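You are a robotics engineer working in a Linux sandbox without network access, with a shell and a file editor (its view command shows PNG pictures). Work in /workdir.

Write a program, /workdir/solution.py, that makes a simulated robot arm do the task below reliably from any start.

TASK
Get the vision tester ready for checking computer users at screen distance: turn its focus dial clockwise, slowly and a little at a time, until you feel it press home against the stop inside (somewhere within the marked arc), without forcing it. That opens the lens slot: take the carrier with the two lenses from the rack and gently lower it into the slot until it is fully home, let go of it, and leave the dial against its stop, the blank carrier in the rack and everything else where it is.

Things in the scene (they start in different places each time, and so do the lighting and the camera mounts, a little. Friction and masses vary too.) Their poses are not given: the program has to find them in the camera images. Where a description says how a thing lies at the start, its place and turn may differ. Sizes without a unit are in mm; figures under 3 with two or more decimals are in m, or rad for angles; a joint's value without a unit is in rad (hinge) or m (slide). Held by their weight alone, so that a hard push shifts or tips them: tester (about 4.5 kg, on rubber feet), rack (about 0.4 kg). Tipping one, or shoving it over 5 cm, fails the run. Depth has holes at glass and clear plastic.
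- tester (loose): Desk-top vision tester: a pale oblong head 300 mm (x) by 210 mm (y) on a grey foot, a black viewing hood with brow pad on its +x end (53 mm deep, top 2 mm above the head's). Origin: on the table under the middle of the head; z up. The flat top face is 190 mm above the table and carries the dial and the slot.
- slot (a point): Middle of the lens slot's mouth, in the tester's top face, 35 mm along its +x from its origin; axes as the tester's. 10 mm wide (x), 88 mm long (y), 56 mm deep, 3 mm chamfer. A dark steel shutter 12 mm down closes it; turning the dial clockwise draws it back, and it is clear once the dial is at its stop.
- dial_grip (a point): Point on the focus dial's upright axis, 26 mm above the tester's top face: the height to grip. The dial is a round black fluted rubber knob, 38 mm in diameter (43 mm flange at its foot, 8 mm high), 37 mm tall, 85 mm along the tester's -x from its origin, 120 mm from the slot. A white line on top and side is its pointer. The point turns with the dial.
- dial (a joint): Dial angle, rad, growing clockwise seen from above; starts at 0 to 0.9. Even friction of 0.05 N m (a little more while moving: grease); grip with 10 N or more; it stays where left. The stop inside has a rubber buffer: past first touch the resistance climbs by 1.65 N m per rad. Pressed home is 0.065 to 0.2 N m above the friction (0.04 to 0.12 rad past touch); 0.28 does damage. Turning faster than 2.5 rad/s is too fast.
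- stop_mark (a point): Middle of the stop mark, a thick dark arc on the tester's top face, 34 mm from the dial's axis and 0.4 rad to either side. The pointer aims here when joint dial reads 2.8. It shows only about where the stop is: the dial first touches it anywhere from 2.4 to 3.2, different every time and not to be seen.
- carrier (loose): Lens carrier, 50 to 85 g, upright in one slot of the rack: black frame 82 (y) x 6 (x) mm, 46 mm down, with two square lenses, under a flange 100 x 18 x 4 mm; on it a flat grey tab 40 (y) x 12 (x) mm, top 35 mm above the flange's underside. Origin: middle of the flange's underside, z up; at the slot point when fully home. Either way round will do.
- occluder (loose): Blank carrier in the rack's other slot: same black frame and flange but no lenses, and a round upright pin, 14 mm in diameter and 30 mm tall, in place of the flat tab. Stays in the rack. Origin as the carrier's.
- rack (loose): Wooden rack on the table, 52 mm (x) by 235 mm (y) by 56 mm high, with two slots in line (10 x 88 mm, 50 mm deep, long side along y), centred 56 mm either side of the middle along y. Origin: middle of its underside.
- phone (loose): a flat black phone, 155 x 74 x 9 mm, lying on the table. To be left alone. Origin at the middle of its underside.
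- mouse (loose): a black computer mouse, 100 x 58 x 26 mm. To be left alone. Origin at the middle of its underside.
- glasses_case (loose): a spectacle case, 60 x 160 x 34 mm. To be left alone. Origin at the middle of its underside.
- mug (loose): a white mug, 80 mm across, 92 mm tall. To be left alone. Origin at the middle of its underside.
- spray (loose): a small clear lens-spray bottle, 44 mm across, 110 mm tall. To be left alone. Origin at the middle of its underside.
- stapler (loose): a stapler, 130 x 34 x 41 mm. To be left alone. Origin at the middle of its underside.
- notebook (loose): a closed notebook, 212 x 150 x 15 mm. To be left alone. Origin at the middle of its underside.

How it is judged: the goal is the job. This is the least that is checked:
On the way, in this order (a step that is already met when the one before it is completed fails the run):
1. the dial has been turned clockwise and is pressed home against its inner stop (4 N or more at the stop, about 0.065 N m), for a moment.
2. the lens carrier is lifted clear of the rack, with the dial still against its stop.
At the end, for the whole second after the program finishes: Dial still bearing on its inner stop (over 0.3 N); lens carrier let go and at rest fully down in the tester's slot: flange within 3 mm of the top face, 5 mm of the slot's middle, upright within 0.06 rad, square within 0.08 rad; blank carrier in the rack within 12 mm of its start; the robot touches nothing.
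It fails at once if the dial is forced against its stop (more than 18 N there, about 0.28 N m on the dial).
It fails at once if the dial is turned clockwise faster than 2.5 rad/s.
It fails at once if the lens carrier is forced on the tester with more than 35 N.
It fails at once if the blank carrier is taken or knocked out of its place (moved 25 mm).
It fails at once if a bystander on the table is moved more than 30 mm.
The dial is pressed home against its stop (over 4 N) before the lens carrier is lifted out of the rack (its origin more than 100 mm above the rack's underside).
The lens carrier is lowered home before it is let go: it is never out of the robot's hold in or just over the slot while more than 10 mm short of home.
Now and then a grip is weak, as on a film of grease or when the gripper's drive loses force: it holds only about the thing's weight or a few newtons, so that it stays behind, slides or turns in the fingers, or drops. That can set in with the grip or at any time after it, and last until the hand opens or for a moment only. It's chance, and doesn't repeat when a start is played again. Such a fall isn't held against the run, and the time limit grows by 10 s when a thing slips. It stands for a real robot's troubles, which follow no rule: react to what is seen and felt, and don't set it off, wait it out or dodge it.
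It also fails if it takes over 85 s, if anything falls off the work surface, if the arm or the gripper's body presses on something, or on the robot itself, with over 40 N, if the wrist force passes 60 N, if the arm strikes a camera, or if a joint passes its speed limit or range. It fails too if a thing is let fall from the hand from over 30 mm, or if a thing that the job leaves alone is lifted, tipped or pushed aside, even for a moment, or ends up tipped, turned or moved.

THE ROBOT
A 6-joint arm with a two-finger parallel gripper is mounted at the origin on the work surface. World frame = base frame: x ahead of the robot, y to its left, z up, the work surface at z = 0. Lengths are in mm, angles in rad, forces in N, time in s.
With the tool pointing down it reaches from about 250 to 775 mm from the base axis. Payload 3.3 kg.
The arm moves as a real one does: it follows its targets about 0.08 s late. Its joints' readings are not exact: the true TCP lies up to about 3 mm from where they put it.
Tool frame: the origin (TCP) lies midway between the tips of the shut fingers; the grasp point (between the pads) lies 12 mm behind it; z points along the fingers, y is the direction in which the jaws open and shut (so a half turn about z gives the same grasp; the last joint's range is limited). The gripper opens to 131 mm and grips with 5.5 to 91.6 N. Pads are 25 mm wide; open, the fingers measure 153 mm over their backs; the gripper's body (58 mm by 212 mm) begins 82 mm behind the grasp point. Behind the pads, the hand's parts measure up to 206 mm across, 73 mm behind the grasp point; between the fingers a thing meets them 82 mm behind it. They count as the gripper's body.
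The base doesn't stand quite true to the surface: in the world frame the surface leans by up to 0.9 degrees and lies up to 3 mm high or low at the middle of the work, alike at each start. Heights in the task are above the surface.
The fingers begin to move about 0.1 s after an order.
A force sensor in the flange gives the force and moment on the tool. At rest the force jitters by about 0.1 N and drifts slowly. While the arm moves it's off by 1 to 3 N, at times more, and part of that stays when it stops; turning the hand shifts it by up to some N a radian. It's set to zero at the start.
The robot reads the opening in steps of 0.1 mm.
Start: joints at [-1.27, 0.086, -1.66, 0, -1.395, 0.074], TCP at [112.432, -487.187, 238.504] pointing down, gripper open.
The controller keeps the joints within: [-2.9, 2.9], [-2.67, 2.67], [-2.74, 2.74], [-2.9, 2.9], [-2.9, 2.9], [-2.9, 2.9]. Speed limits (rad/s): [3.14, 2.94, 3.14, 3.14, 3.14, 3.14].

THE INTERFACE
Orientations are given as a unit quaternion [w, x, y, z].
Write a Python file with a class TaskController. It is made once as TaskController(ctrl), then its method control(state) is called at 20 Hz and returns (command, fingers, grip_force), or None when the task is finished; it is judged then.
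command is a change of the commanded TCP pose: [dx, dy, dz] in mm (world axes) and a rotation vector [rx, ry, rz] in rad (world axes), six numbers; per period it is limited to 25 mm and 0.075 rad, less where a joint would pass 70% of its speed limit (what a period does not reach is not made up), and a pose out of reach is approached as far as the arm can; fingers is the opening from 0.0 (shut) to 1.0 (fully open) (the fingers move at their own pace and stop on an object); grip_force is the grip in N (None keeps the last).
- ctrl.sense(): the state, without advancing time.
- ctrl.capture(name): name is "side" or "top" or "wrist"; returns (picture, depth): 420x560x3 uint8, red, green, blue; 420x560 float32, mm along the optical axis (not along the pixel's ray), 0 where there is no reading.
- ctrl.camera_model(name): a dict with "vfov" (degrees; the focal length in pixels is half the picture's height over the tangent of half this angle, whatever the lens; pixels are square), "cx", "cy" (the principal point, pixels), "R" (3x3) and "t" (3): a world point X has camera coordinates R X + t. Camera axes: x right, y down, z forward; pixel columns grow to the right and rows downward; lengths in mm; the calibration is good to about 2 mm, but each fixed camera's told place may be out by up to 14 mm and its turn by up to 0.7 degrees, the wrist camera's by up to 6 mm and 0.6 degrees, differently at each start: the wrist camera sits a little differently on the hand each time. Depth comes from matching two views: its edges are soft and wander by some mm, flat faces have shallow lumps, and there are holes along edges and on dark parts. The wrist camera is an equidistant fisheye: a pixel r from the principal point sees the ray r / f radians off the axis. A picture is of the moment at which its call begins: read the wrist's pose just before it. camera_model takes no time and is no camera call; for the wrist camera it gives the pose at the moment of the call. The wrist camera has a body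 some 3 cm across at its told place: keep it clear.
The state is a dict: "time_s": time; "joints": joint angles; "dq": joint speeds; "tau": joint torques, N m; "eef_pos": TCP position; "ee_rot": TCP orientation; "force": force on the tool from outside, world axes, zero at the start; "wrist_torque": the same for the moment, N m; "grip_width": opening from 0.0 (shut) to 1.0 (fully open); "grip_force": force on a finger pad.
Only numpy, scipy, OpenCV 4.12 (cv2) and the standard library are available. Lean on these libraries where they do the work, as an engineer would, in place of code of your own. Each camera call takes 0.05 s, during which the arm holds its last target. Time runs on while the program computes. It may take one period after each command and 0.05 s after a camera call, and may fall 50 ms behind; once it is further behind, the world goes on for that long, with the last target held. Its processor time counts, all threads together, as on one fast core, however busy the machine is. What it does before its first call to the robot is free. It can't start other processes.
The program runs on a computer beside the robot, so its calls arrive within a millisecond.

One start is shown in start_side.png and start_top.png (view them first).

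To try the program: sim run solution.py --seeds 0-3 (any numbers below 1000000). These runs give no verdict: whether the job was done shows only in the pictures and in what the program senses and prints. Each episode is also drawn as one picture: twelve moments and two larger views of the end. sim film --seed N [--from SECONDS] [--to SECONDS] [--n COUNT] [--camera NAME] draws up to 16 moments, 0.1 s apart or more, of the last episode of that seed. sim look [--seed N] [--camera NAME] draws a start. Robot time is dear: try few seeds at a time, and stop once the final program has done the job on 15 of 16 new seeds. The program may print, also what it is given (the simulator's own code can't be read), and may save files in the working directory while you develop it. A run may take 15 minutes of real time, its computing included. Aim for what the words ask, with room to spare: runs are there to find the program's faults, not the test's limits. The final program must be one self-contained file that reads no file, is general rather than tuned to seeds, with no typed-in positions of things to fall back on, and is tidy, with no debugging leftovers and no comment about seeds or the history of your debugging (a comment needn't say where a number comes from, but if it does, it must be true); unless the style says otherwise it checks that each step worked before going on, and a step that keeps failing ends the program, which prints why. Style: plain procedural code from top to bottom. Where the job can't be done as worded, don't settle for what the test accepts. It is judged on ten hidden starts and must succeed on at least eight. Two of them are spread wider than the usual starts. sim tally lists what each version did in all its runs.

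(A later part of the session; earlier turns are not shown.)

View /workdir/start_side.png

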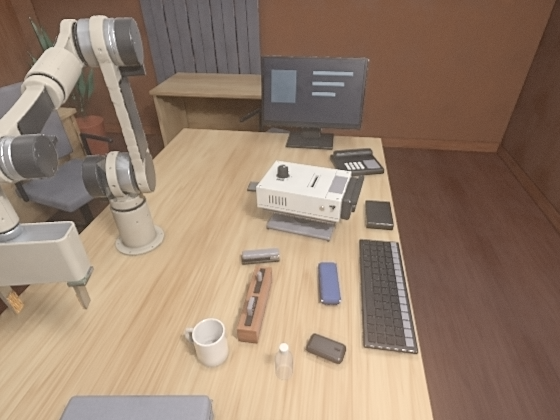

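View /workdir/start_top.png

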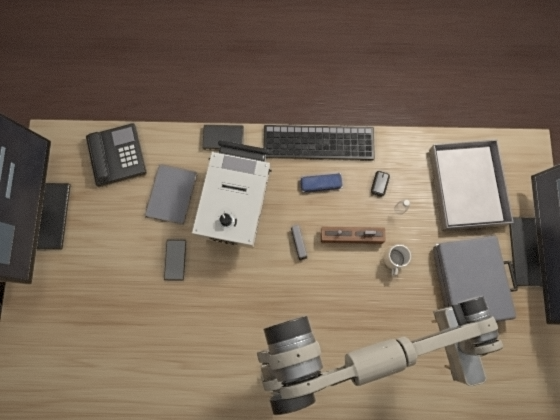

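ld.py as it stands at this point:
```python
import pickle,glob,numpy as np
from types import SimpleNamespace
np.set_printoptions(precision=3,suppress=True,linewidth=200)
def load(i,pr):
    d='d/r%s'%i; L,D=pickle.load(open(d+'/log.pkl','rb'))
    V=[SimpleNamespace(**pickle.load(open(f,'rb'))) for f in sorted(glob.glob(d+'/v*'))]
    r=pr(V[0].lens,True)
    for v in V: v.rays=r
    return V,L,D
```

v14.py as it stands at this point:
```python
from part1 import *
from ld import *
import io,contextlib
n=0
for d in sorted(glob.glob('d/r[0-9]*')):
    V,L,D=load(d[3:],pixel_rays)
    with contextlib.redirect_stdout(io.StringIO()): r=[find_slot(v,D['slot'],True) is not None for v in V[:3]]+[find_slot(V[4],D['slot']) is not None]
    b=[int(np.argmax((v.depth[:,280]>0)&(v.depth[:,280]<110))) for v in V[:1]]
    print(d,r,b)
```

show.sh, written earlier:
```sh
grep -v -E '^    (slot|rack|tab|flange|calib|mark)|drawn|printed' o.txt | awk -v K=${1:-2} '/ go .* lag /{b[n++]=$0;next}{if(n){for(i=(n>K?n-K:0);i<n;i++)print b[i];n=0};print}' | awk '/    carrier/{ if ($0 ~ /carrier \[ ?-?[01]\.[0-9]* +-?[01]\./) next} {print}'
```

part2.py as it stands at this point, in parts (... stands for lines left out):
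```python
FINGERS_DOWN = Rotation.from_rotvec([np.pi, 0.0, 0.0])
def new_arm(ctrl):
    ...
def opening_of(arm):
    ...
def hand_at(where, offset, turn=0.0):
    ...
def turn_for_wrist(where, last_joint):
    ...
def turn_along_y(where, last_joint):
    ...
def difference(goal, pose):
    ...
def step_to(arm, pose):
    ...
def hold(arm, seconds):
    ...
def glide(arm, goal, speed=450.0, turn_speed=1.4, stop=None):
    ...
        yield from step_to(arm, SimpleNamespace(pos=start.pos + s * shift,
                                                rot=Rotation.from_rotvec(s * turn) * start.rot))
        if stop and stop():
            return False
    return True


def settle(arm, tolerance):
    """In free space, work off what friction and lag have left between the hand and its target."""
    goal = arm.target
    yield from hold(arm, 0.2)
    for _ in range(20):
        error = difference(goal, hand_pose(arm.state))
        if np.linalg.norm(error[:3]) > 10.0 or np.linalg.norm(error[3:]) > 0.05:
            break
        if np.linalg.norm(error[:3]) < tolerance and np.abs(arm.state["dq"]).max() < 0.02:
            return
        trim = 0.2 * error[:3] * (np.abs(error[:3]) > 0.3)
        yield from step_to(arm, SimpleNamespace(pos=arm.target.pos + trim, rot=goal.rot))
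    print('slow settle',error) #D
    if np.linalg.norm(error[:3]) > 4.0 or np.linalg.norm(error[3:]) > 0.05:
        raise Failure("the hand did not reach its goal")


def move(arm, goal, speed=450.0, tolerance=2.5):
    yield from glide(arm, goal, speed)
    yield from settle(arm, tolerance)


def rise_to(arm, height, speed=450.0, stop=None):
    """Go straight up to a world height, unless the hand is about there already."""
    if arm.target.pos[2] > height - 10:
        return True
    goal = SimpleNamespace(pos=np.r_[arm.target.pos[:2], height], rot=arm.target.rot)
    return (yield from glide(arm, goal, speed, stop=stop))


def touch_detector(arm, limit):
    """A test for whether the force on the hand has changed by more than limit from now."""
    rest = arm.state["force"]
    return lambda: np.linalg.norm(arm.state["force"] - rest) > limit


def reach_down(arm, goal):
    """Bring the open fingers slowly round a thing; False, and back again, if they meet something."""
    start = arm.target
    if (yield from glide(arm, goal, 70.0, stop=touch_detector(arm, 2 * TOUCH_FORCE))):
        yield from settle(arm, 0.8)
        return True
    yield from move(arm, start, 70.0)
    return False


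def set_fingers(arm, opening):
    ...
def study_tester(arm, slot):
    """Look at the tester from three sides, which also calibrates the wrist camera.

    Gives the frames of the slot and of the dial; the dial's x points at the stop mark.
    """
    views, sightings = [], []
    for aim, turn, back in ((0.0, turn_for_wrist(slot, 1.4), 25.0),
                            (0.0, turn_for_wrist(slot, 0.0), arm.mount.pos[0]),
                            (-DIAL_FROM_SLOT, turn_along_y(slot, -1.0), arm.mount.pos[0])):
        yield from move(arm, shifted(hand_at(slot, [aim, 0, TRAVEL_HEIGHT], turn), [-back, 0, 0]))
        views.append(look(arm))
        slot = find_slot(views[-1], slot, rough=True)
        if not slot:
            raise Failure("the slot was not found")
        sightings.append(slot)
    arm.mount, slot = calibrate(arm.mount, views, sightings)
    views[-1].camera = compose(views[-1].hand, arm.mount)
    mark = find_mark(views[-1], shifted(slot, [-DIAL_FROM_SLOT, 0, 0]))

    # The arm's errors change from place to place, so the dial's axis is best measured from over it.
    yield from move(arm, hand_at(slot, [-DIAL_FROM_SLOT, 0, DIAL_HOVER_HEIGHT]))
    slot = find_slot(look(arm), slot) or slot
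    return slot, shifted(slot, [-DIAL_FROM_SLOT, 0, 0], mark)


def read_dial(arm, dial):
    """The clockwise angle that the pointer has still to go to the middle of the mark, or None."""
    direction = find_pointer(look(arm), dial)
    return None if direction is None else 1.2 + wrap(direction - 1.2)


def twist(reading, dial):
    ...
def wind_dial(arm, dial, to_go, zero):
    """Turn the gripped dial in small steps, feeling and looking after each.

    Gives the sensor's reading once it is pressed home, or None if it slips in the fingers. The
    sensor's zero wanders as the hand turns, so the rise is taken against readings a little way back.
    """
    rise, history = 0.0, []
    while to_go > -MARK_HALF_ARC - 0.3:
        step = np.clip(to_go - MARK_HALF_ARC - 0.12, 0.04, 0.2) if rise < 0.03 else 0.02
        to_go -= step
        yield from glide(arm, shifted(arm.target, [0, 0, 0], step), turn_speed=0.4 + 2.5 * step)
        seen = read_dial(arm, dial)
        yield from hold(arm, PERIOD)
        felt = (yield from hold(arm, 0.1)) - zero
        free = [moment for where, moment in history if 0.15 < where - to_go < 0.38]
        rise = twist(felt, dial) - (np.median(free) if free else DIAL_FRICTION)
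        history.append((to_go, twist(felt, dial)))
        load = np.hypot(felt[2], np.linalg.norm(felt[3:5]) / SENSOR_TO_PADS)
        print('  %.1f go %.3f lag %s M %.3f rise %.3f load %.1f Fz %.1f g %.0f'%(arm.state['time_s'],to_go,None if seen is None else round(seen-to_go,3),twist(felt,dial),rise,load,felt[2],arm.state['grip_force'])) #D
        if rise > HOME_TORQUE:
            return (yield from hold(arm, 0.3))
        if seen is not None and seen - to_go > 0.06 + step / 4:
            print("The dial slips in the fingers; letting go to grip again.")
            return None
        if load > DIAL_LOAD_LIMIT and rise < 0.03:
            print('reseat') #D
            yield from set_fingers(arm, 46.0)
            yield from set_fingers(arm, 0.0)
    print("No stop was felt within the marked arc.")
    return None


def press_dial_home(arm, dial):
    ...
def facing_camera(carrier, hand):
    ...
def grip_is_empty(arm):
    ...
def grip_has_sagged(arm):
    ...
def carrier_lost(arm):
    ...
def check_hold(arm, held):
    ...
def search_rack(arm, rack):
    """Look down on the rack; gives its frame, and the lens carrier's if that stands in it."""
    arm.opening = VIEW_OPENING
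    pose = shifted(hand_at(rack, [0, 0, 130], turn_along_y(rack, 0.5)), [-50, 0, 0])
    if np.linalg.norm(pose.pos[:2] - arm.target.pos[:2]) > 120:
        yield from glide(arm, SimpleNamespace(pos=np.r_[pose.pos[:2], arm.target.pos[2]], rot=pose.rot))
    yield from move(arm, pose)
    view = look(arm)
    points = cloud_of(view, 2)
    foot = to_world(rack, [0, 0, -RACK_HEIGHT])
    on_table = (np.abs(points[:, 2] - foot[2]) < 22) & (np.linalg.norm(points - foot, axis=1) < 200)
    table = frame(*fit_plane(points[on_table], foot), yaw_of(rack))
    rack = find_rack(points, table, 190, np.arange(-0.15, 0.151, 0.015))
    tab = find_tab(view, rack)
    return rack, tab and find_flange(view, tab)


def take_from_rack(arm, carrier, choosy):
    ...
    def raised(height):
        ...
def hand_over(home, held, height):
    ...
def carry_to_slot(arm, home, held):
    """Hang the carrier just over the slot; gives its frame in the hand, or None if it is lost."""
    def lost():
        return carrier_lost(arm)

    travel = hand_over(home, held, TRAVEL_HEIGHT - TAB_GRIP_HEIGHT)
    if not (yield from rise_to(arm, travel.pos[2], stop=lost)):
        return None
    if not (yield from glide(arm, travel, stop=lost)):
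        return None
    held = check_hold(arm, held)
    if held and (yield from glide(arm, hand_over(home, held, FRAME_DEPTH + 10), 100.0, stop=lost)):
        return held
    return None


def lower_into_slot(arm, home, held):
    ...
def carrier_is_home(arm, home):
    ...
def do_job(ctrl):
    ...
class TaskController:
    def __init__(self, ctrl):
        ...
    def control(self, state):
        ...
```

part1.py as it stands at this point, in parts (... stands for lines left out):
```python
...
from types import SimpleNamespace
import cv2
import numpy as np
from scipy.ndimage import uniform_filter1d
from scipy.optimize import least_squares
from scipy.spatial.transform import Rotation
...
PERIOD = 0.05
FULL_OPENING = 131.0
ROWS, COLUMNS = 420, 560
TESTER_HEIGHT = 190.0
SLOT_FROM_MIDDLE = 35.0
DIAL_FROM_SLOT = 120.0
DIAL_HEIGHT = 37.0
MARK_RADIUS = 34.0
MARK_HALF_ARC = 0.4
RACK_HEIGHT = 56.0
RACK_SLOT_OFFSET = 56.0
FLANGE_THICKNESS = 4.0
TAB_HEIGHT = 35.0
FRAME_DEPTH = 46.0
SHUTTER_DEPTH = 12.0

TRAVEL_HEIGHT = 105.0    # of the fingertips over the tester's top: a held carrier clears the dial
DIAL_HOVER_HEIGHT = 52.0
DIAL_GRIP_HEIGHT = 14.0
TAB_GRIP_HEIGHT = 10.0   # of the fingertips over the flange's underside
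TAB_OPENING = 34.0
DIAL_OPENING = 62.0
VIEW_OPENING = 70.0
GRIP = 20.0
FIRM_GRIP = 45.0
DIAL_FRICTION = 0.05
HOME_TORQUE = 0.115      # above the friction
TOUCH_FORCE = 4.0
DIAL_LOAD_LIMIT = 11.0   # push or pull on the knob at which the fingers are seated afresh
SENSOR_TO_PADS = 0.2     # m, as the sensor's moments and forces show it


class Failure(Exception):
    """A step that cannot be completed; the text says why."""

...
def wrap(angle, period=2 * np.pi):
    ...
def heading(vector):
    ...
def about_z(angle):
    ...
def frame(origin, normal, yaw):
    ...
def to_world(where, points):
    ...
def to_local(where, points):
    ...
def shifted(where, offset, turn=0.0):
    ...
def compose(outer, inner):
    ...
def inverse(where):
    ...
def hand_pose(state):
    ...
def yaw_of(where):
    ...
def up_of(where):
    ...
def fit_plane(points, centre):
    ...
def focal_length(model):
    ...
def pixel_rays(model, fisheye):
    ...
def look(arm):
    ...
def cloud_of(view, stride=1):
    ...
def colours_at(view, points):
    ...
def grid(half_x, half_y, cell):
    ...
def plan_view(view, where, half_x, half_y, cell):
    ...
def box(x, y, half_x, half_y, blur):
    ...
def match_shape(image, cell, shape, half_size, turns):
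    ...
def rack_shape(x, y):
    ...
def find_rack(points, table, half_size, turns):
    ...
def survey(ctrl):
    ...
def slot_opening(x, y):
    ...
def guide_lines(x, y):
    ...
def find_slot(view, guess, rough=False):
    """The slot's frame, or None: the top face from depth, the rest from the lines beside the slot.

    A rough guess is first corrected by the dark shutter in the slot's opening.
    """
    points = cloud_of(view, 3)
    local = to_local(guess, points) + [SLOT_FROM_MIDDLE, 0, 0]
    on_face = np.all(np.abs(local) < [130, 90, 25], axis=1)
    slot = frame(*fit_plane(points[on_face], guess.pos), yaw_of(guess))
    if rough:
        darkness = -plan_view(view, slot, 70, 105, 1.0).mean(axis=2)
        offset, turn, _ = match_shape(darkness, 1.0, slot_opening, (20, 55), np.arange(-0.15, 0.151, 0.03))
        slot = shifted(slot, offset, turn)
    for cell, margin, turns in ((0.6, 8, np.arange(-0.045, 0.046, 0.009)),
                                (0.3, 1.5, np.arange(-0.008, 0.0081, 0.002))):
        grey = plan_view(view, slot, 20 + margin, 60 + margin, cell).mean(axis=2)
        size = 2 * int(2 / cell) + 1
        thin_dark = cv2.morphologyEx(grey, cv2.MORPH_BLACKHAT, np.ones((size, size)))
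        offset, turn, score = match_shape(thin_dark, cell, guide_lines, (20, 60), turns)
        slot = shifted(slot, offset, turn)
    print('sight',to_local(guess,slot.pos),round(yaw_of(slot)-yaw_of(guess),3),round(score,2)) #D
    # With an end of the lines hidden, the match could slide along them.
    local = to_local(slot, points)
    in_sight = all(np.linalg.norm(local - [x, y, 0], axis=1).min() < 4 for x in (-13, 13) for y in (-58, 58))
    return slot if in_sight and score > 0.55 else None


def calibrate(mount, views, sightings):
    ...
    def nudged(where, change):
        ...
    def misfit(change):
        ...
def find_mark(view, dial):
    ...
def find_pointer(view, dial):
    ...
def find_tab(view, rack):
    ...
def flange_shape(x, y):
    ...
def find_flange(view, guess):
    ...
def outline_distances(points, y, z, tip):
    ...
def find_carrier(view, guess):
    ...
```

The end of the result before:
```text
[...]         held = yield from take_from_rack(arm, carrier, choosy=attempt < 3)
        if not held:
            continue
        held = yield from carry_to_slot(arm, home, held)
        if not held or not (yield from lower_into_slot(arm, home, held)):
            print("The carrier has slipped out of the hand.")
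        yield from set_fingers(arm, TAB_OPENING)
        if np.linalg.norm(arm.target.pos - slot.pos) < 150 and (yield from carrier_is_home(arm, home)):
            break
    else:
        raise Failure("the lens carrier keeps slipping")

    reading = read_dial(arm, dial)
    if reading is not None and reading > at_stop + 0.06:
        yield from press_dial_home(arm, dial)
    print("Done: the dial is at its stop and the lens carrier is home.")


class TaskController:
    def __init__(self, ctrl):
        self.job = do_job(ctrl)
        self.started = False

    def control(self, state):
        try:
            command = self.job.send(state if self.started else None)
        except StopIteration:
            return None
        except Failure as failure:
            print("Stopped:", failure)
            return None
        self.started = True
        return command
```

```bash
cd /workdir; python3 - <<'E'
s=open('part2.py').read()
a=s.index('def settle(');b=s.index('def touch_detector')
s=s[:a]+'''def settle(arm, tolerance):
    """In free space, work off what friction and lag have left between the hand and its target."""
    goal = arm.target
    yield from hold(arm, 0.2)
    error = difference(goal, hand_pose(arm.state))
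    if np.linalg.norm(error[:3]) > 8.0 or np.linalg.norm(error[3:]) > 0.03:
        # The controller cut a step short, and does not make that up.
        yield from hold(arm, 0.3)
        arm.target = hand_pose(arm.state)
        yield from glide(arm, goal, 100.0)
        yield from hold(arm, 0.2)
    for _ in range(20):
        error = goal.pos - arm.state["eef_pos"]
        if np.linalg.norm(error) < tolerance and np.abs(arm.state["dq"]).max() < 0.02:
            break
        if np.linalg.norm(error) > 8.0:
            raise Failure("the hand cannot reach its goal")
        trim = 0.2 * error * (np.abs(error) > 0.3)
        yield from step_to(arm, SimpleNamespace(pos=arm.target.pos + trim, rot=goal.rot))
    if np.linalg.norm(arm.target.pos - goal.pos) > 3.0:  # more than friction explains: keep it
        print('big trim',arm.target.pos - goal.pos) #D
        arm.target = goal


def move(arm, goal, speed=450.0, tolerance=2.5):
    yield from glide(arm, goal, speed)
    yield from settle(arm, tolerance)


def at_height(pose, height, reach=np.inf):
    """The pose at another world height, drawn in to at most reach from the base."""
    xy = pose.pos[:2] * min(1.0, reach / np.linalg.norm(pose.pos[:2]))
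    return SimpleNamespace(pos=np.r_[xy, height], rot=pose.rot)


def rise_to(arm, height, speed=450.0):
    """Go straight up to a world height, unless the hand is about there already."""
    if arm.target.pos[2] < height - 10:
        yield from glide(arm, at_height(arm.target, height), speed)


'''+s[b:]
s=s.replace("glide(arm, SimpleNamespace(pos=np.r_[pose.pos[:2], arm.target.pos[2]], rot=pose.rot))","glide(arm, at_height(pose, arm.target.pos[2], TRAVEL_REACH))")
s=s.replace("rise_to(arm, travel.pos[2], stop=lost)","glide(arm, at_height(arm.target, travel.pos[2], TRAVEL_REACH), stop=lost)")
s=s.replace("    return None if direction is None else 1.2 + wrap(direction - 1.2)","    midway = 1.2  # of the pointer's travel, which spans more than half a turn\n    return None if direction is None else midway + wrap(direction - midway)")
open('part2.py','w').write(s)
s=open('part1.py').read()
s=s.replace("DIAL_HOVER_HEIGHT =","TRAVEL_REACH = 730.0     # at that height, short of the arm's full stretch\nDIAL_HOVER_HEIGHT =")
open('part1.py','w').write(s)
E
cat part1.py part2.py wrap.py > dev.py; for s in 5 105 107; do sim run dev.py --seeds $s; done > o.txt; bash show.sh 1;  grep -o 'load [0-9.]*' o.txt | cut -c6- | tr '\n' ' '
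```

```text
seed 5: ran (55.11 s, 0.56 s of it while the program computed)
  peaks (forces smoothed over 0.04 s; joint_speed as a share of its limit): {'wrist_N': 13.41, 'joint_speed': 0.48}
    ID 6433
    sight [-5.017 -4.572 10.267] -0.009 0.93
    sight [ 4.303  3.499 -0.364] 0.0 0.96
    sight [-1.197  3.499 -0.311] 0.0 0.96
    sight [ 0.303 -0.901 -0.271] 0.0 0.95
      13.4 go 2.531 lag 0.033 M 0.060 rise 0.010 load 11.3 Fz 7.7 g 20
    reseat
      19.6 go 0.531 lag 0.031 M -0.100 rise -0.039 load 14.2 Fz 3.9 g 20
    reseat
      21.3 go 0.411 lag 0.024 M -0.114 rise -0.052 load 11.0 Fz 1.7 g 20
    reseat
      22.4 go 0.371 lag 0.028 M -0.102 rise -0.021 load 11.6 Fz 4.7 g 20
    reseat
      23.4 go 0.331 lag 0.028 M -0.092 rise 0.009 load 12.2 Fz 5.6 g 20
    reseat
      24.5 go 0.291 lag 0.03 M -0.095 rise 0.006 load 12.9 Fz 5.2 g 20
    reseat
      25.5 go 0.251 lag 0.028 M -0.112 rise -0.010 load 12.2 Fz 5.5 g 20
    reseat
      26.6 go 0.211 lag 0.031 M -0.109 rise -0.006 load 12.2 Fz 5.4 g 20
    reseat
      27.6 go 0.171 lag 0.03 M -0.116 rise -0.015 load 12.4 Fz 5.2 g 20
    reseat
      28.7 go 0.131 lag 0.035 M -0.107 rise -0.008 load 12.7 Fz 5.7 g 20
    reseat
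      29.7 go 0.091 lag 0.038 M -0.112 rise -0.013 load 13.2 Fz 5.6 g 20
    reseat
      30.8 go 0.051 lag 0.036 M -0.119 rise -0.013 load 13.4 Fz 5.6 g 20
    reseat
      31.8 go 0.011 lag 0.05 M -0.101 rise 0.004 load 13.5 Fz 5.7 g 20
    reseat
      34.1 go -0.109 lag 0.036 M 0.018 rise 0.129 load 12.8 Fz 5.9 g 20
    Dial pressed with 0.122 N m over its friction, -0.01 rad past mid-arc.
    sight [-0.308  0.901  0.662] 0.0 0.97
    lowered -0.47132815453087074 [-0.731 -0.541  4.794] 0.6945722496242667
    Carrier seen +0.4 mm high, -0.8 mm along the slot, tipped 0.013 rad.
    dial at end 0.01325613529810199 0.005537593594361345
    Done: the dial is at its stop and the lens carrier is home.
1 run
seed 105: ran (44.86 s, 0.56 s of it while the program computed)
  peaks (forces smoothed over 0.04 s; joint_speed as a share of its limit): {'wrist_N': 11.15, 'joint_speed': 0.48}
    ID 5153
    sight [-40.762 -28.189  12.216] -0.011 0.94
    sight [ 6.402 -0.301 -0.312] 0.0 0.91
    sight [ 2.32   5.696 -0.418] -0.001 0.89
    sight [-0.293 -0.903 -0.745] 0.0 0.89
      18.1 go 0.653 lag 0.028 M 0.049 rise 0.007 load 11.3 Fz 4.8 g 20
    reseat
      23.5 go 0.140 lag 0.027 M 0.198 rise 0.120 load 5.4 Fz 2.1 g 20
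    Dial pressed with 0.100 N m over its friction, -0.20 rad past mid-arc.
    sight [-0.013  1.204  1.082] 0.0 0.96
    lowered -1.7213281545308707 [-1.31  -0.619  5.605] -0.6319534233417013
    Carrier seen -0.3 mm high, +0.0 mm along the slot, tipped 0.006 rad.
    dial at end 0.19814439209305568 0.20407425271107482
    Done: the dial is at its stop and the lens carrier is home.
1 run
seed 107: ran (41.63 s, 0.48 s of it while the program computed)
  peaks (forces smoothed over 0.04 s; joint_speed as a share of its limit): {'wrist_N': 11.1, 'joint_speed': 0.5}
    ID 105
    sight [-0.997 19.906 -0.608] -0.009 0.95
    sight [ 1.6   -1.    -0.077] -0.002 0.96
    sight [ 1.403  2.592 -0.608] 0.0 0.95
    sight [ 0.003 -0.602 -0.334] -0.002 0.96
      16.9 go 0.541 lag 0.029 M -0.014 rise -0.010 load 11.7 Fz -0.1 g 20
    reseat
      21.3 go 0.181 lag 0.009 M 0.163 rise 0.148 load 6.0 Fz 2.0 g 20
    Dial pressed with 0.120 N m over its friction, -0.24 rad past mid-arc.
    sight [0.296 0.307 0.664] 0.003 0.96
    lowered -0.7213281545308707 [-0.725 -0.774  4.171] 0.2940407130020742
    Carrier seen +0.2 mm high, +0.2 mm along the slot, tipped 0.007 rad.
    dial at end 0.2506804037928039 0.2442863064405285
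    Done: the dial is at its stop and the lens carrier is home.
1 run
11.3 3.4 3.8 4.5 5.1 5.1 4.8 5.7 6.9 10.0 14.2 9.6 10.5 11.0 11.6 12.2 12.9 12.2 12.2 12.4 12.7 13.2 13.4 13.5 13.6 13.4 13.1 12.9 12.8 2.7 5.0 7.5 8.2 9.1 9.5 10.4 10.7 10.8 11.3 6.2 5.8 5.4 5.2 4.8 4.8 5.5 5.1 5.3 5.2 5.4 5.5 5.4 5.4 6.5 7.2 7.5 7.7 8.0 8.2 8.9 10.2 11.7 6.3 6.3 6.0 6.1 6.1 6.2 6.5 6.5 6.4 6.1 6.0
```

```bash
cd /workdir; python3 - <<'E'
s=open('part2.py').read()
s=s.replace("        load = np.hypot(felt[2], np.linalg.norm(felt[3:5]) / SENSOR_TO_PADS)\n","        # The moments show a side load better than the forces, whose zero wanders more.\n        side_load = np.array([-felt[4], felt[3], 0.0]) / SENSOR_TO_PADS\n        load = np.hypot(np.linalg.norm(side_load), felt[2])\n")
s=s.replace('''            yield from set_fingers(arm, 46.0)
''','''            yield from set_fingers(arm, 46.0)
            eased = SimpleNamespace(pos=arm.target.pos + 0.07 * side_load, rot=arm.target.rot)
            yield from move(arm, eased, tolerance=0.5)
''')
s=s.replace('''        yield from move(arm, shifted(hand_at(slot, [aim, 0, TRAVEL_HEIGHT], turn), [-back, 0, 0]))
        views.append(look(arm))
        slot = find_slot(views[-1], slot, rough=True)
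        if not slot:
            raise Failure("the slot was not found")
        sightings.append(slot)
''','''        for height in (TRAVEL_HEIGHT, TRAVEL_HEIGHT + 50):
            yield from move(arm, shifted(hand_at(slot, [aim, 0, height], turn), [-back - (height - TRAVEL_HEIGHT) / 2, 0, 0]))
            view = look(arm)
            seen = find_slot(view, slot, rough=True)
            if seen:
                break
        else:
            raise Failure("the slot was not found")
        slot = seen
        views.append(view)
        sightings.append(slot)
''').replace("for height in (TRAVEL_HEIGHT, TRAVEL_HEIGHT + 50):","for further in (0.0, 30.0):").replace("[aim, 0, height], turn), [-back - (height - TRAVEL_HEIGHT) / 2, 0, 0]))","[aim, 0, TRAVEL_HEIGHT], turn), [-back, 0, 0]))")
s=s.replace('''            yield from move(arm, shifted(hand_at(slot, [aim, 0, TRAVEL_HEIGHT], turn), [-back, 0, 0]))
''','''            pose = hand_at(slot, [aim, 0, TRAVEL_HEIGHT + further], turn)
            yield from move(arm, shifted(pose, [-back - further / 2, 0, 0]))
''')
open('part2.py','w').write(s)
s=open('part1.py').read()
s=s.replace("plan_view(view, slot, 70, 105, 1.0)","plan_view(view, slot, 85, 120, 1.0)").replace("DIAL_LOAD_LIMIT = 11.0","DIAL_LOAD_LIMIT = 12.0")
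open('part1.py','w').write(s)
E
cat > v14.py <<'E'
from part1 import *
from ld import *
import io,contextlib
rng=np.random.default_rng(0);bad=0;n=0
for d in sorted(glob.glob('d/r[0-9]*')):
    V,L,D=load(d[3:],pixel_rays)
    for k,v in enumerate(V[:3]):
      for _ in range(4 if k==0 else 1):
        o=rng.choice([-1,1],3)*([50,50,15] if k==0 else [8,8,1])
        with contextlib.redirect_stdout(io.StringIO()): r=find_slot(v,shifted(D['slot'],o,rng.uniform(-.06,.06)),True)
        n+=1
        if r is None or np.linalg.norm(r.pos-D['slot'].pos)>9: bad+=1;print(d,k,o,r and r.pos-D['slot'].pos)
print(bad,n)
E
python3 v14.py; cat part1.py part2.py wrap.py > dev.py; sim run dev.py --seeds 5 > o.txt; bash show.sh 1;  grep -o 'load [0-9.]*' o.txt | cut -c6- | tr '\n' ' '
```

```text
0 138
seed 5: ran (49.13 s, 0.53 s of it while the program computed)
  peaks (forces smoothed over 0.04 s; joint_speed as a share of its limit): {'wrist_N': 15.61, 'joint_speed': 0.48}
    ID 6433
    sight [-5.017 -4.572 10.256] -0.009 0.93
    sight [ 4.303  3.499 -0.345] 0.0 0.96
    sight [-1.196  3.499 -0.343] 0.0 0.96
    sight [ 0.303 -0.901 -0.269] 0.0 0.95
      17.2 go 1.130 lag 0.038 M -0.024 rise 0.005 load 12.7 Fz 6.4 g 20
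    reseat
      20.8 go 0.450 lag 0.03 M -0.088 rise -0.007 load 14.3 Fz -13.6 g 20
    reseat
      27.8 go -0.090 lag 0.024 M 0.029 rise 0.135 load 11.7 Fz 4.6 g 20
    Dial pressed with 0.131 N m over its friction, -0.01 rad past mid-arc.
    sight [-0.308  1.201  0.674] 0.002 0.97
    lowered -0.22132815453087074 [-0.66  -0.844  4.921] 0.9071821109531328
    Carrier seen +0.2 mm high, -0.0 mm along the slot, tipped 0.008 rad.
    dial at end -0.0011648680334697126 0.01198790129923144
    Done: the dial is at its stop and the lens carrier is home.
1 run
11.8 10.5 10.2 10.6 10.2 10.8 11.2 12.7 2.4 3.1 4.1 8.3 14.3 5.4 6.2 7.1 8.0 8.7 9.7 10.6 11.5 11.5 11.2 10.8 11.7 11.0 11.4 11.7
```

```bash
cd /workdir; cat part1.py part2.py | grep -v '#D$' > solution.py; python3 -m py_compile solution.py; grep -n -E 'DEBUG|#D|seed' solution.py; awk 'length>110' solution.py; md5sum solution.py; sim run solution.py --seeds 200-215 > final.txt; grep -v -E 'printed|drawn' final.txt | sed 's/peaks (.*):/peaks/'
```

```text
71fb562e17e470e2de2296b8dc4a4ab3  solution.py
seed 200: ran (45.41 s, 0.56 s of it while the program computed)
  peaks {'wrist_N': 11.3, 'joint_speed': 0.48}
    Dial pressed with 0.121 N m over its friction, +0.13 rad past mid-arc.
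    Carrier seen -0.1 mm high, -0.4 mm along the slot, tipped 0.003 rad.
    Done: the dial is at its stop and the lens carrier is home.
seed 201: ran (46.89 s, 0.59 s of it while the program computed)
  peaks {'wrist_N': 13.74, 'joint_speed': 0.48}
    Dial pressed with 0.120 N m over its friction, +0.08 rad past mid-arc.
    Carrier seen -0.3 mm high, -0.2 mm along the slot, tipped 0.002 rad.
    Done: the dial is at its stop and the lens carrier is home.
seed 202: ran (45.37 s, 0.57 s of it while the program computed)
  peaks {'wrist_N': 6.18, 'joint_speed': 0.48}
    Dial pressed with 0.125 N m over its friction, +0.07 rad past mid-arc.
    Carrier seen +0.0 mm high, +0.0 mm along the slot, tipped 0.002 rad.
    Done: the dial is at its stop and the lens carrier is home.
seed 203: ran (50.56 s, 0.56 s of it while the program computed)
  peaks {'wrist_N': 13.67, 'joint_speed': 0.48}
    Dial pressed with 0.132 N m over its friction, +0.39 rad past mid-arc.
    Carrier seen -0.1 mm high, -0.4 mm along the slot, tipped 0.008 rad.
    Done: the dial is at its stop and the lens carrier is home.
seed 204: ran (47.03 s, 0.48 s of it while the program computed)
  peaks {'wrist_N': 10.42, 'joint_speed': 0.48}
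    Dial pressed with 0.143 N m over its friction, -0.18 rad past mid-arc.
    Carrier seen -0.2 mm high, -0.4 mm along the slot, tipped 0.005 rad.
    Done: the dial is at its stop and the lens carrier is home.
seed 205: ran (42.04 s, 0.44 s of it while the program computed)
  peaks {'wrist_N': 7.39, 'joint_speed': 0.48}
    Dial pressed with 0.131 N m over its friction, -0.24 rad past mid-arc.
    Carrier seen -0.3 mm high, -0.3 mm along the slot, tipped 0.001 rad.
    Done: the dial is at its stop and the lens carrier is home.
seed 206: ran (39.66 s, 0.46 s of it while the program computed)
  peaks {'wrist_N': 7.27, 'joint_speed': 0.49}
    Dial pressed with 0.128 N m over its friction, -0.20 rad past mid-arc.
    Carrier seen -0.1 mm high, -0.0 mm along the slot, tipped 0.002 rad.
    Done: the dial is at its stop and the lens carrier is home.
seed 207: ran (46.48 s, 0.48 s of it while the program computed)
  peaks {'wrist_N': 13.2, 'joint_speed': 0.48}
    Dial pressed with 0.122 N m over its friction, +0.04 rad past mid-arc.
    Carrier seen -0.2 mm high, +0.2 mm along the slot, tipped 0.004 rad.
    Done: the dial is at its stop and the lens carrier is home.
seed 208: ran (46.58 s, 0.53 s of it while the program computed)
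  peaks {'wrist_N': 11.29, 'joint_speed': 0.48}
    Dial pressed with 0.125 N m over its friction, +0.32 rad past mid-arc.
    Carrier seen +0.1 mm high, +0.4 mm along the slot, tipped 0.003 rad.
    Done: the dial is at its stop and the lens carrier is home.
seed 209: ran (47.55 s, 0.45 s of it while the program computed)
  peaks {'wrist_N': 8.59, 'joint_speed': 0.47}
    Dial pressed with 0.125 N m over its friction, +0.24 rad past mid-arc.
    Carrier seen +0.0 mm high, -0.2 mm along the slot, tipped 0.004 rad.
    Done: the dial is at its stop and the lens carrier is home.
seed 210: ran (46.89 s, 0.49 s of it while the program computed)
  peaks {'wrist_N': 7.16, 'joint_speed': 0.49}
    Dial pressed with 0.111 N m over its friction, +0.09 rad past mid-arc.
    Carrier seen +0.1 mm high, +0.2 mm along the slot, tipped 0.002 rad.
    Done: the dial is at its stop and the lens carrier is home.
seed 211: ran (49.71 s, 0.46 s of it while the program computed)
  peaks {'wrist_N': 13.56, 'joint_speed': 0.49}
    Dial pressed with 0.132 N m over its friction, +0.49 rad past mid-arc.
    Carrier seen +0.2 mm high, +0.4 mm along the slot, tipped 0.007 rad.
    Done: the dial is at its stop and the lens carrier is home.
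seed 212: ran (47.65 s, 0.5 s of it while the program computed)
  peaks {'wrist_N': 19.22, 'joint_speed': 0.48}
    Dial pressed with 0.134 N m over its friction, -0.07 rad past mid-arc.
    Carrier seen +0.0 mm high, -0.1 mm along the slot, tipped 0.011 rad.
    Done: the dial is at its stop and the lens carrier is home.
seed 213: ran (48.75 s, 0.55 s of it while the program computed)
  peaks {'wrist_N': 11.71, 'joint_speed': 0.48}
    Dial pressed with 0.126 N m over its friction, +0.30 rad past mid-arc.
    Carrier seen +0.4 mm high, -0.5 mm along the slot, tipped 0.009 rad.
    Done: the dial is at its stop and the lens carrier is home.
seed 214: ran (47.4 s, 0.25 s of it while the program computed)
  peaks {'wrist_N': 11.21, 'joint_speed': 0.48}
    Dial pressed with 0.116 N m over its friction, +0.31 rad past mid-arc.
    Carrier seen +0.0 mm high, +0.8 mm along the slot, tipped 0.006 rad.
    Done: the dial is at its stop and the lens carrier is home.
seed 215: ran (44.26 s, 0.51 s of it while the program computed)
  peaks {'wrist_N': 12.83, 'joint_speed': 0.48}
    Dial pressed with 0.128 N m over its friction, -0.30 rad past mid-arc.
    Carrier seen -0.0 mm high, -0.1 mm along the slot, tipped 0.000 rad.
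    Done: the dial is at its stop and the lens carrier is home.
16 run
```

```bash
cd /workdir; python3 - <<'E'
import cv2,re,numpy as np
f=re.findall(r'picture: (\S+)',open('final.txt').read());print(len(f))
ims=[cv2.imread(p) for p in f]
w=[cv2.resize(i[675+100:675+330,150:500],None,fx=1.3,fy=1.3) for i in ims]
t=[cv2.resize(i[675+110:675+330,720:1080],None,fx=1.3,fy=1.3) for i in ims]
for n,a in (('m.png',w),('p.png',t)): cv2.imwrite(n,np.vstack([np.hstack(a[i:i+4]) for i in range(0,16,4)]))
E
sim tally | tail -30; md5sum solution.py
```

View /workdir/m.png

View /workdir/p.png

```text
16
versions 1-2: 5 runs
version 3, dev.py: 2 runs, on seeds 0-1; peak wrist force 9 N, highest fall 0 mm, largest shift of a thing to be left alone 0 mm
version 4, dev.py: 2 runs, on seeds 0-1; peak wrist force 22 N, highest fall 0 mm, largest shift of a thing to be left alone 4 mm
version 5, dev.py: 4 runs, on seeds 2-5; peak wrist force 18 N, highest fall 0 mm, largest shift of a thing to be left alone 2 mm
version 6, dev.py: 6 runs, on seeds 5-10; peak wrist force 13 N, highest fall 0 mm, largest shift of a thing to be left alone 2 mm
version 7, dev.py: 4 runs, on seeds 0-3; peak wrist force 6 N, highest fall 202 mm, largest shift of a thing to be left alone 2 mm
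version 8, dev.py: 10 runs, on seeds 11-20; peak wrist force 19 N, highest fall 0 mm, largest shift of a thing to be left alone 2 mm
version 9, dev.py: 5 runs, on seeds 0-4; peak wrist force 31 N, highest fall 27 mm, largest shift of a thing to be left alone 1 mm
version 10, dev.py: 4 runs, on seeds 2-5; peak wrist force 14 N, highest fall 0 mm, largest shift of a thing to be left alone 1 mm
version 11, dev.py: 30 runs, on seeds 100-129; peak wrist force 0 N, highest fall 0 mm, largest shift of a thing to be left alone 0 mm
version 12, dev.py: 3 runs, on seeds 5,105,107; peak wrist force 13 N, highest fall 0 mm, largest shift of a thing to be left alone 1 mm
version 13, dev.py: 1 runs, on seeds 5; peak wrist force 16 N, highest fall 0 mm, largest shift of a thing to be left alone 1 mm
version 14, solution.py as it stands: 16 runs, on seeds 200-215; peak wrist force 19 N, highest fall 0 mm, largest shift of a thing to be left alone 2 mm
71fb562e17e470e2de2296b8dc4a4ab3  solution.py
```

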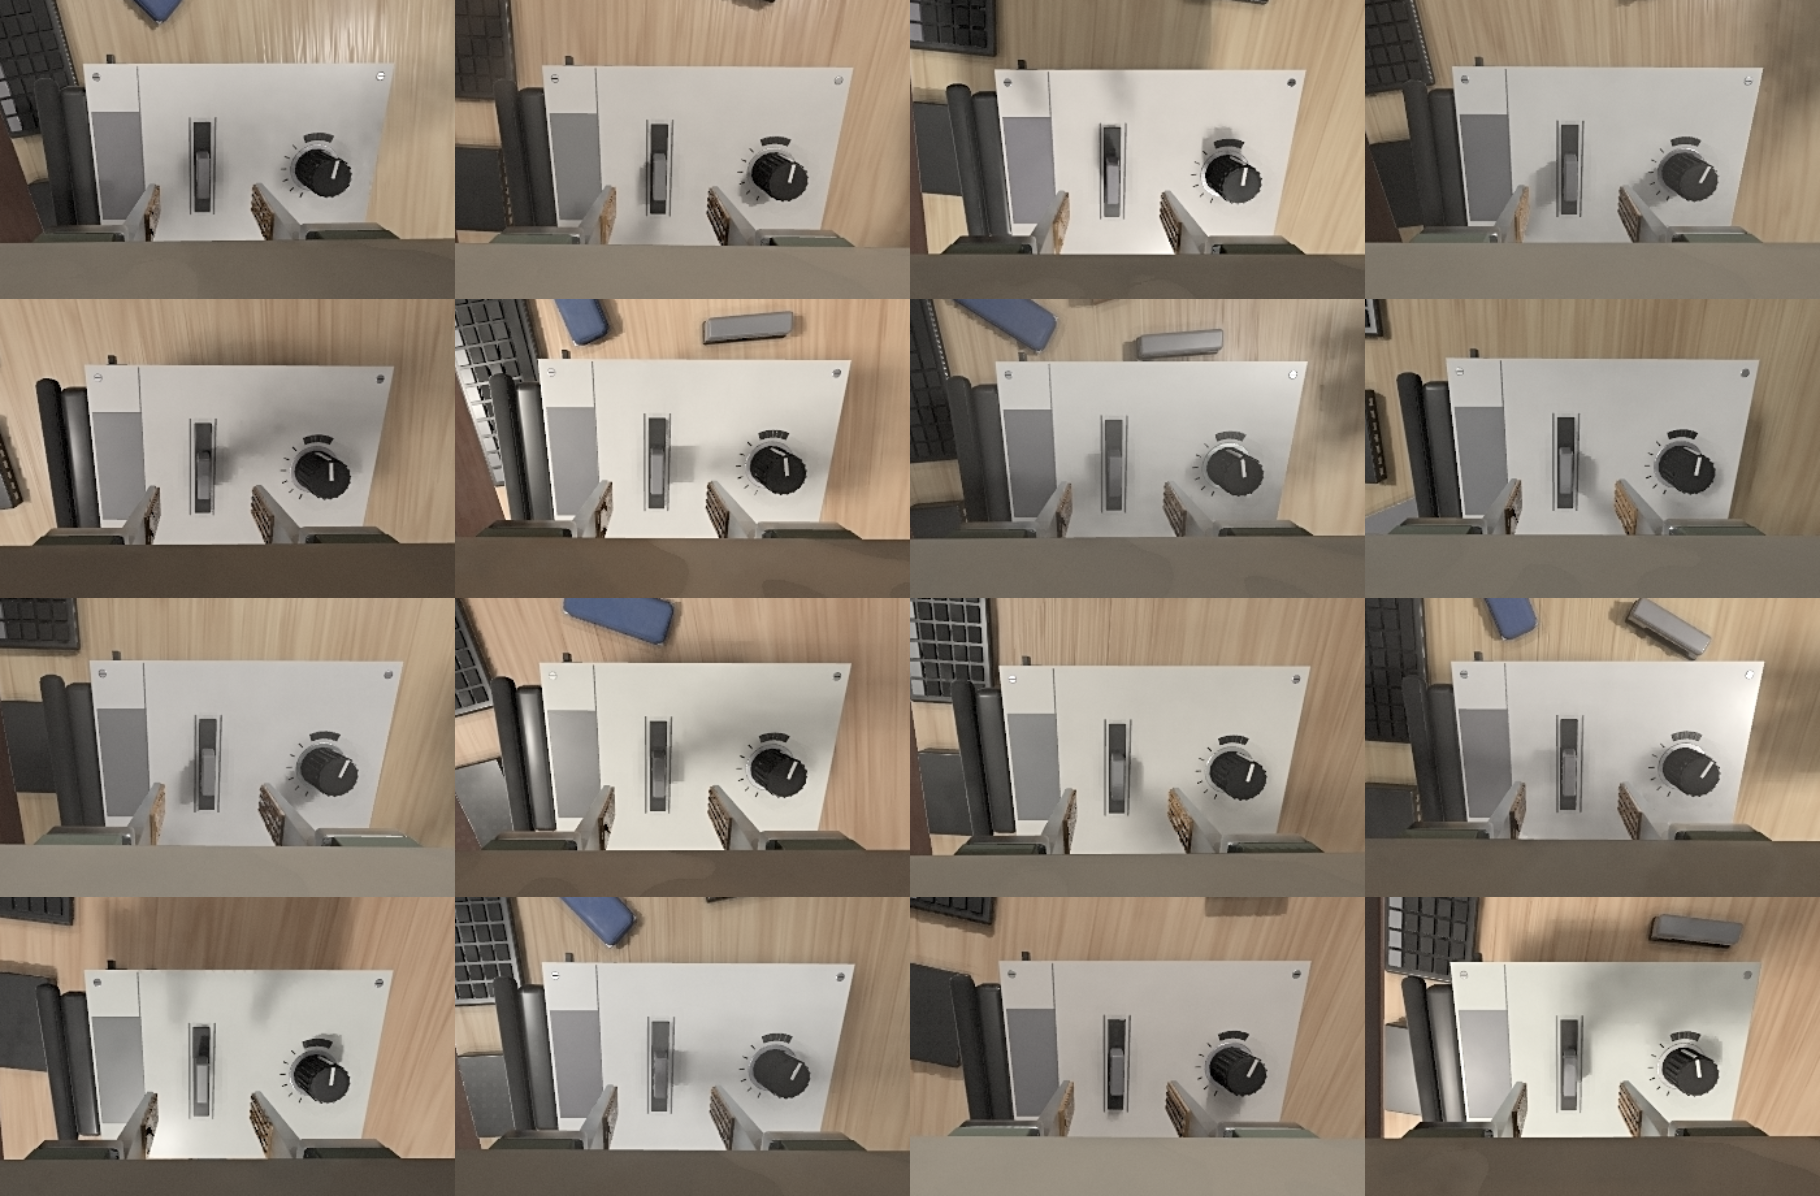

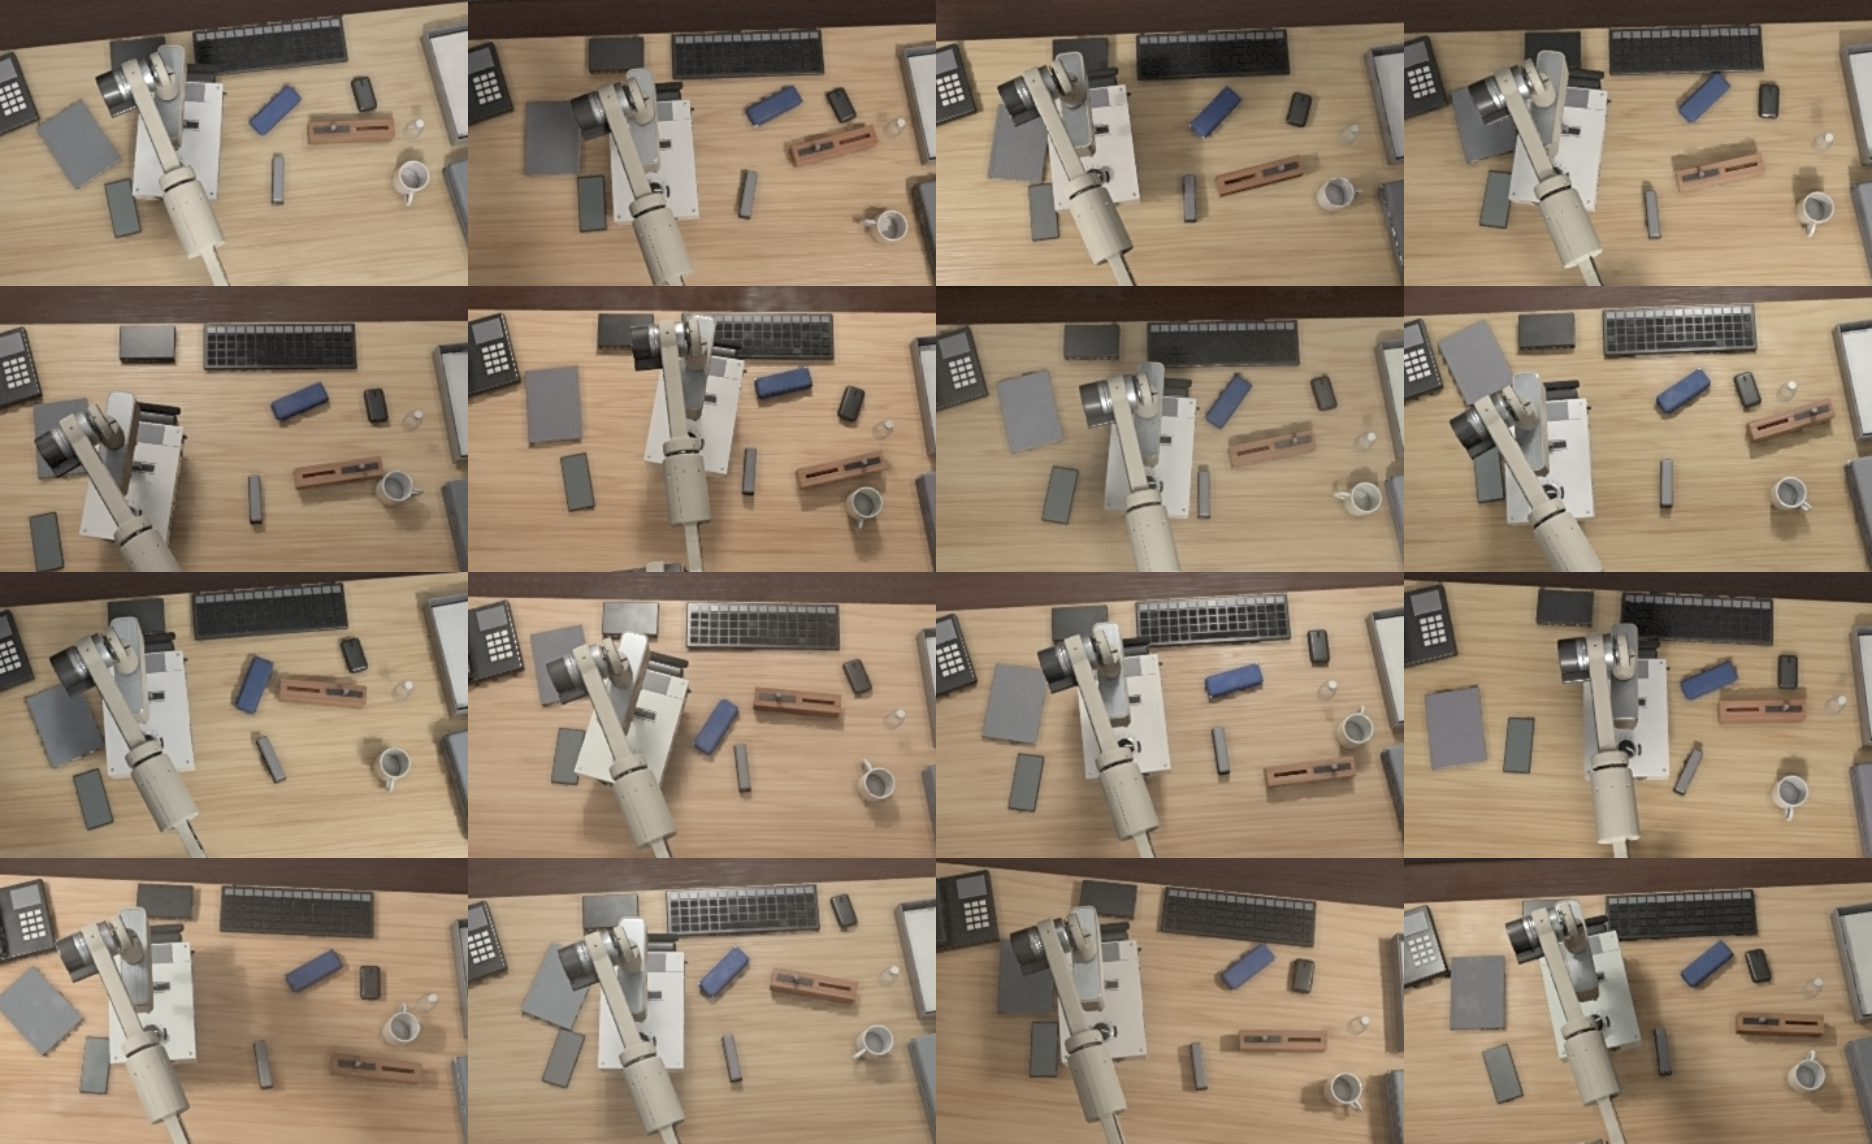

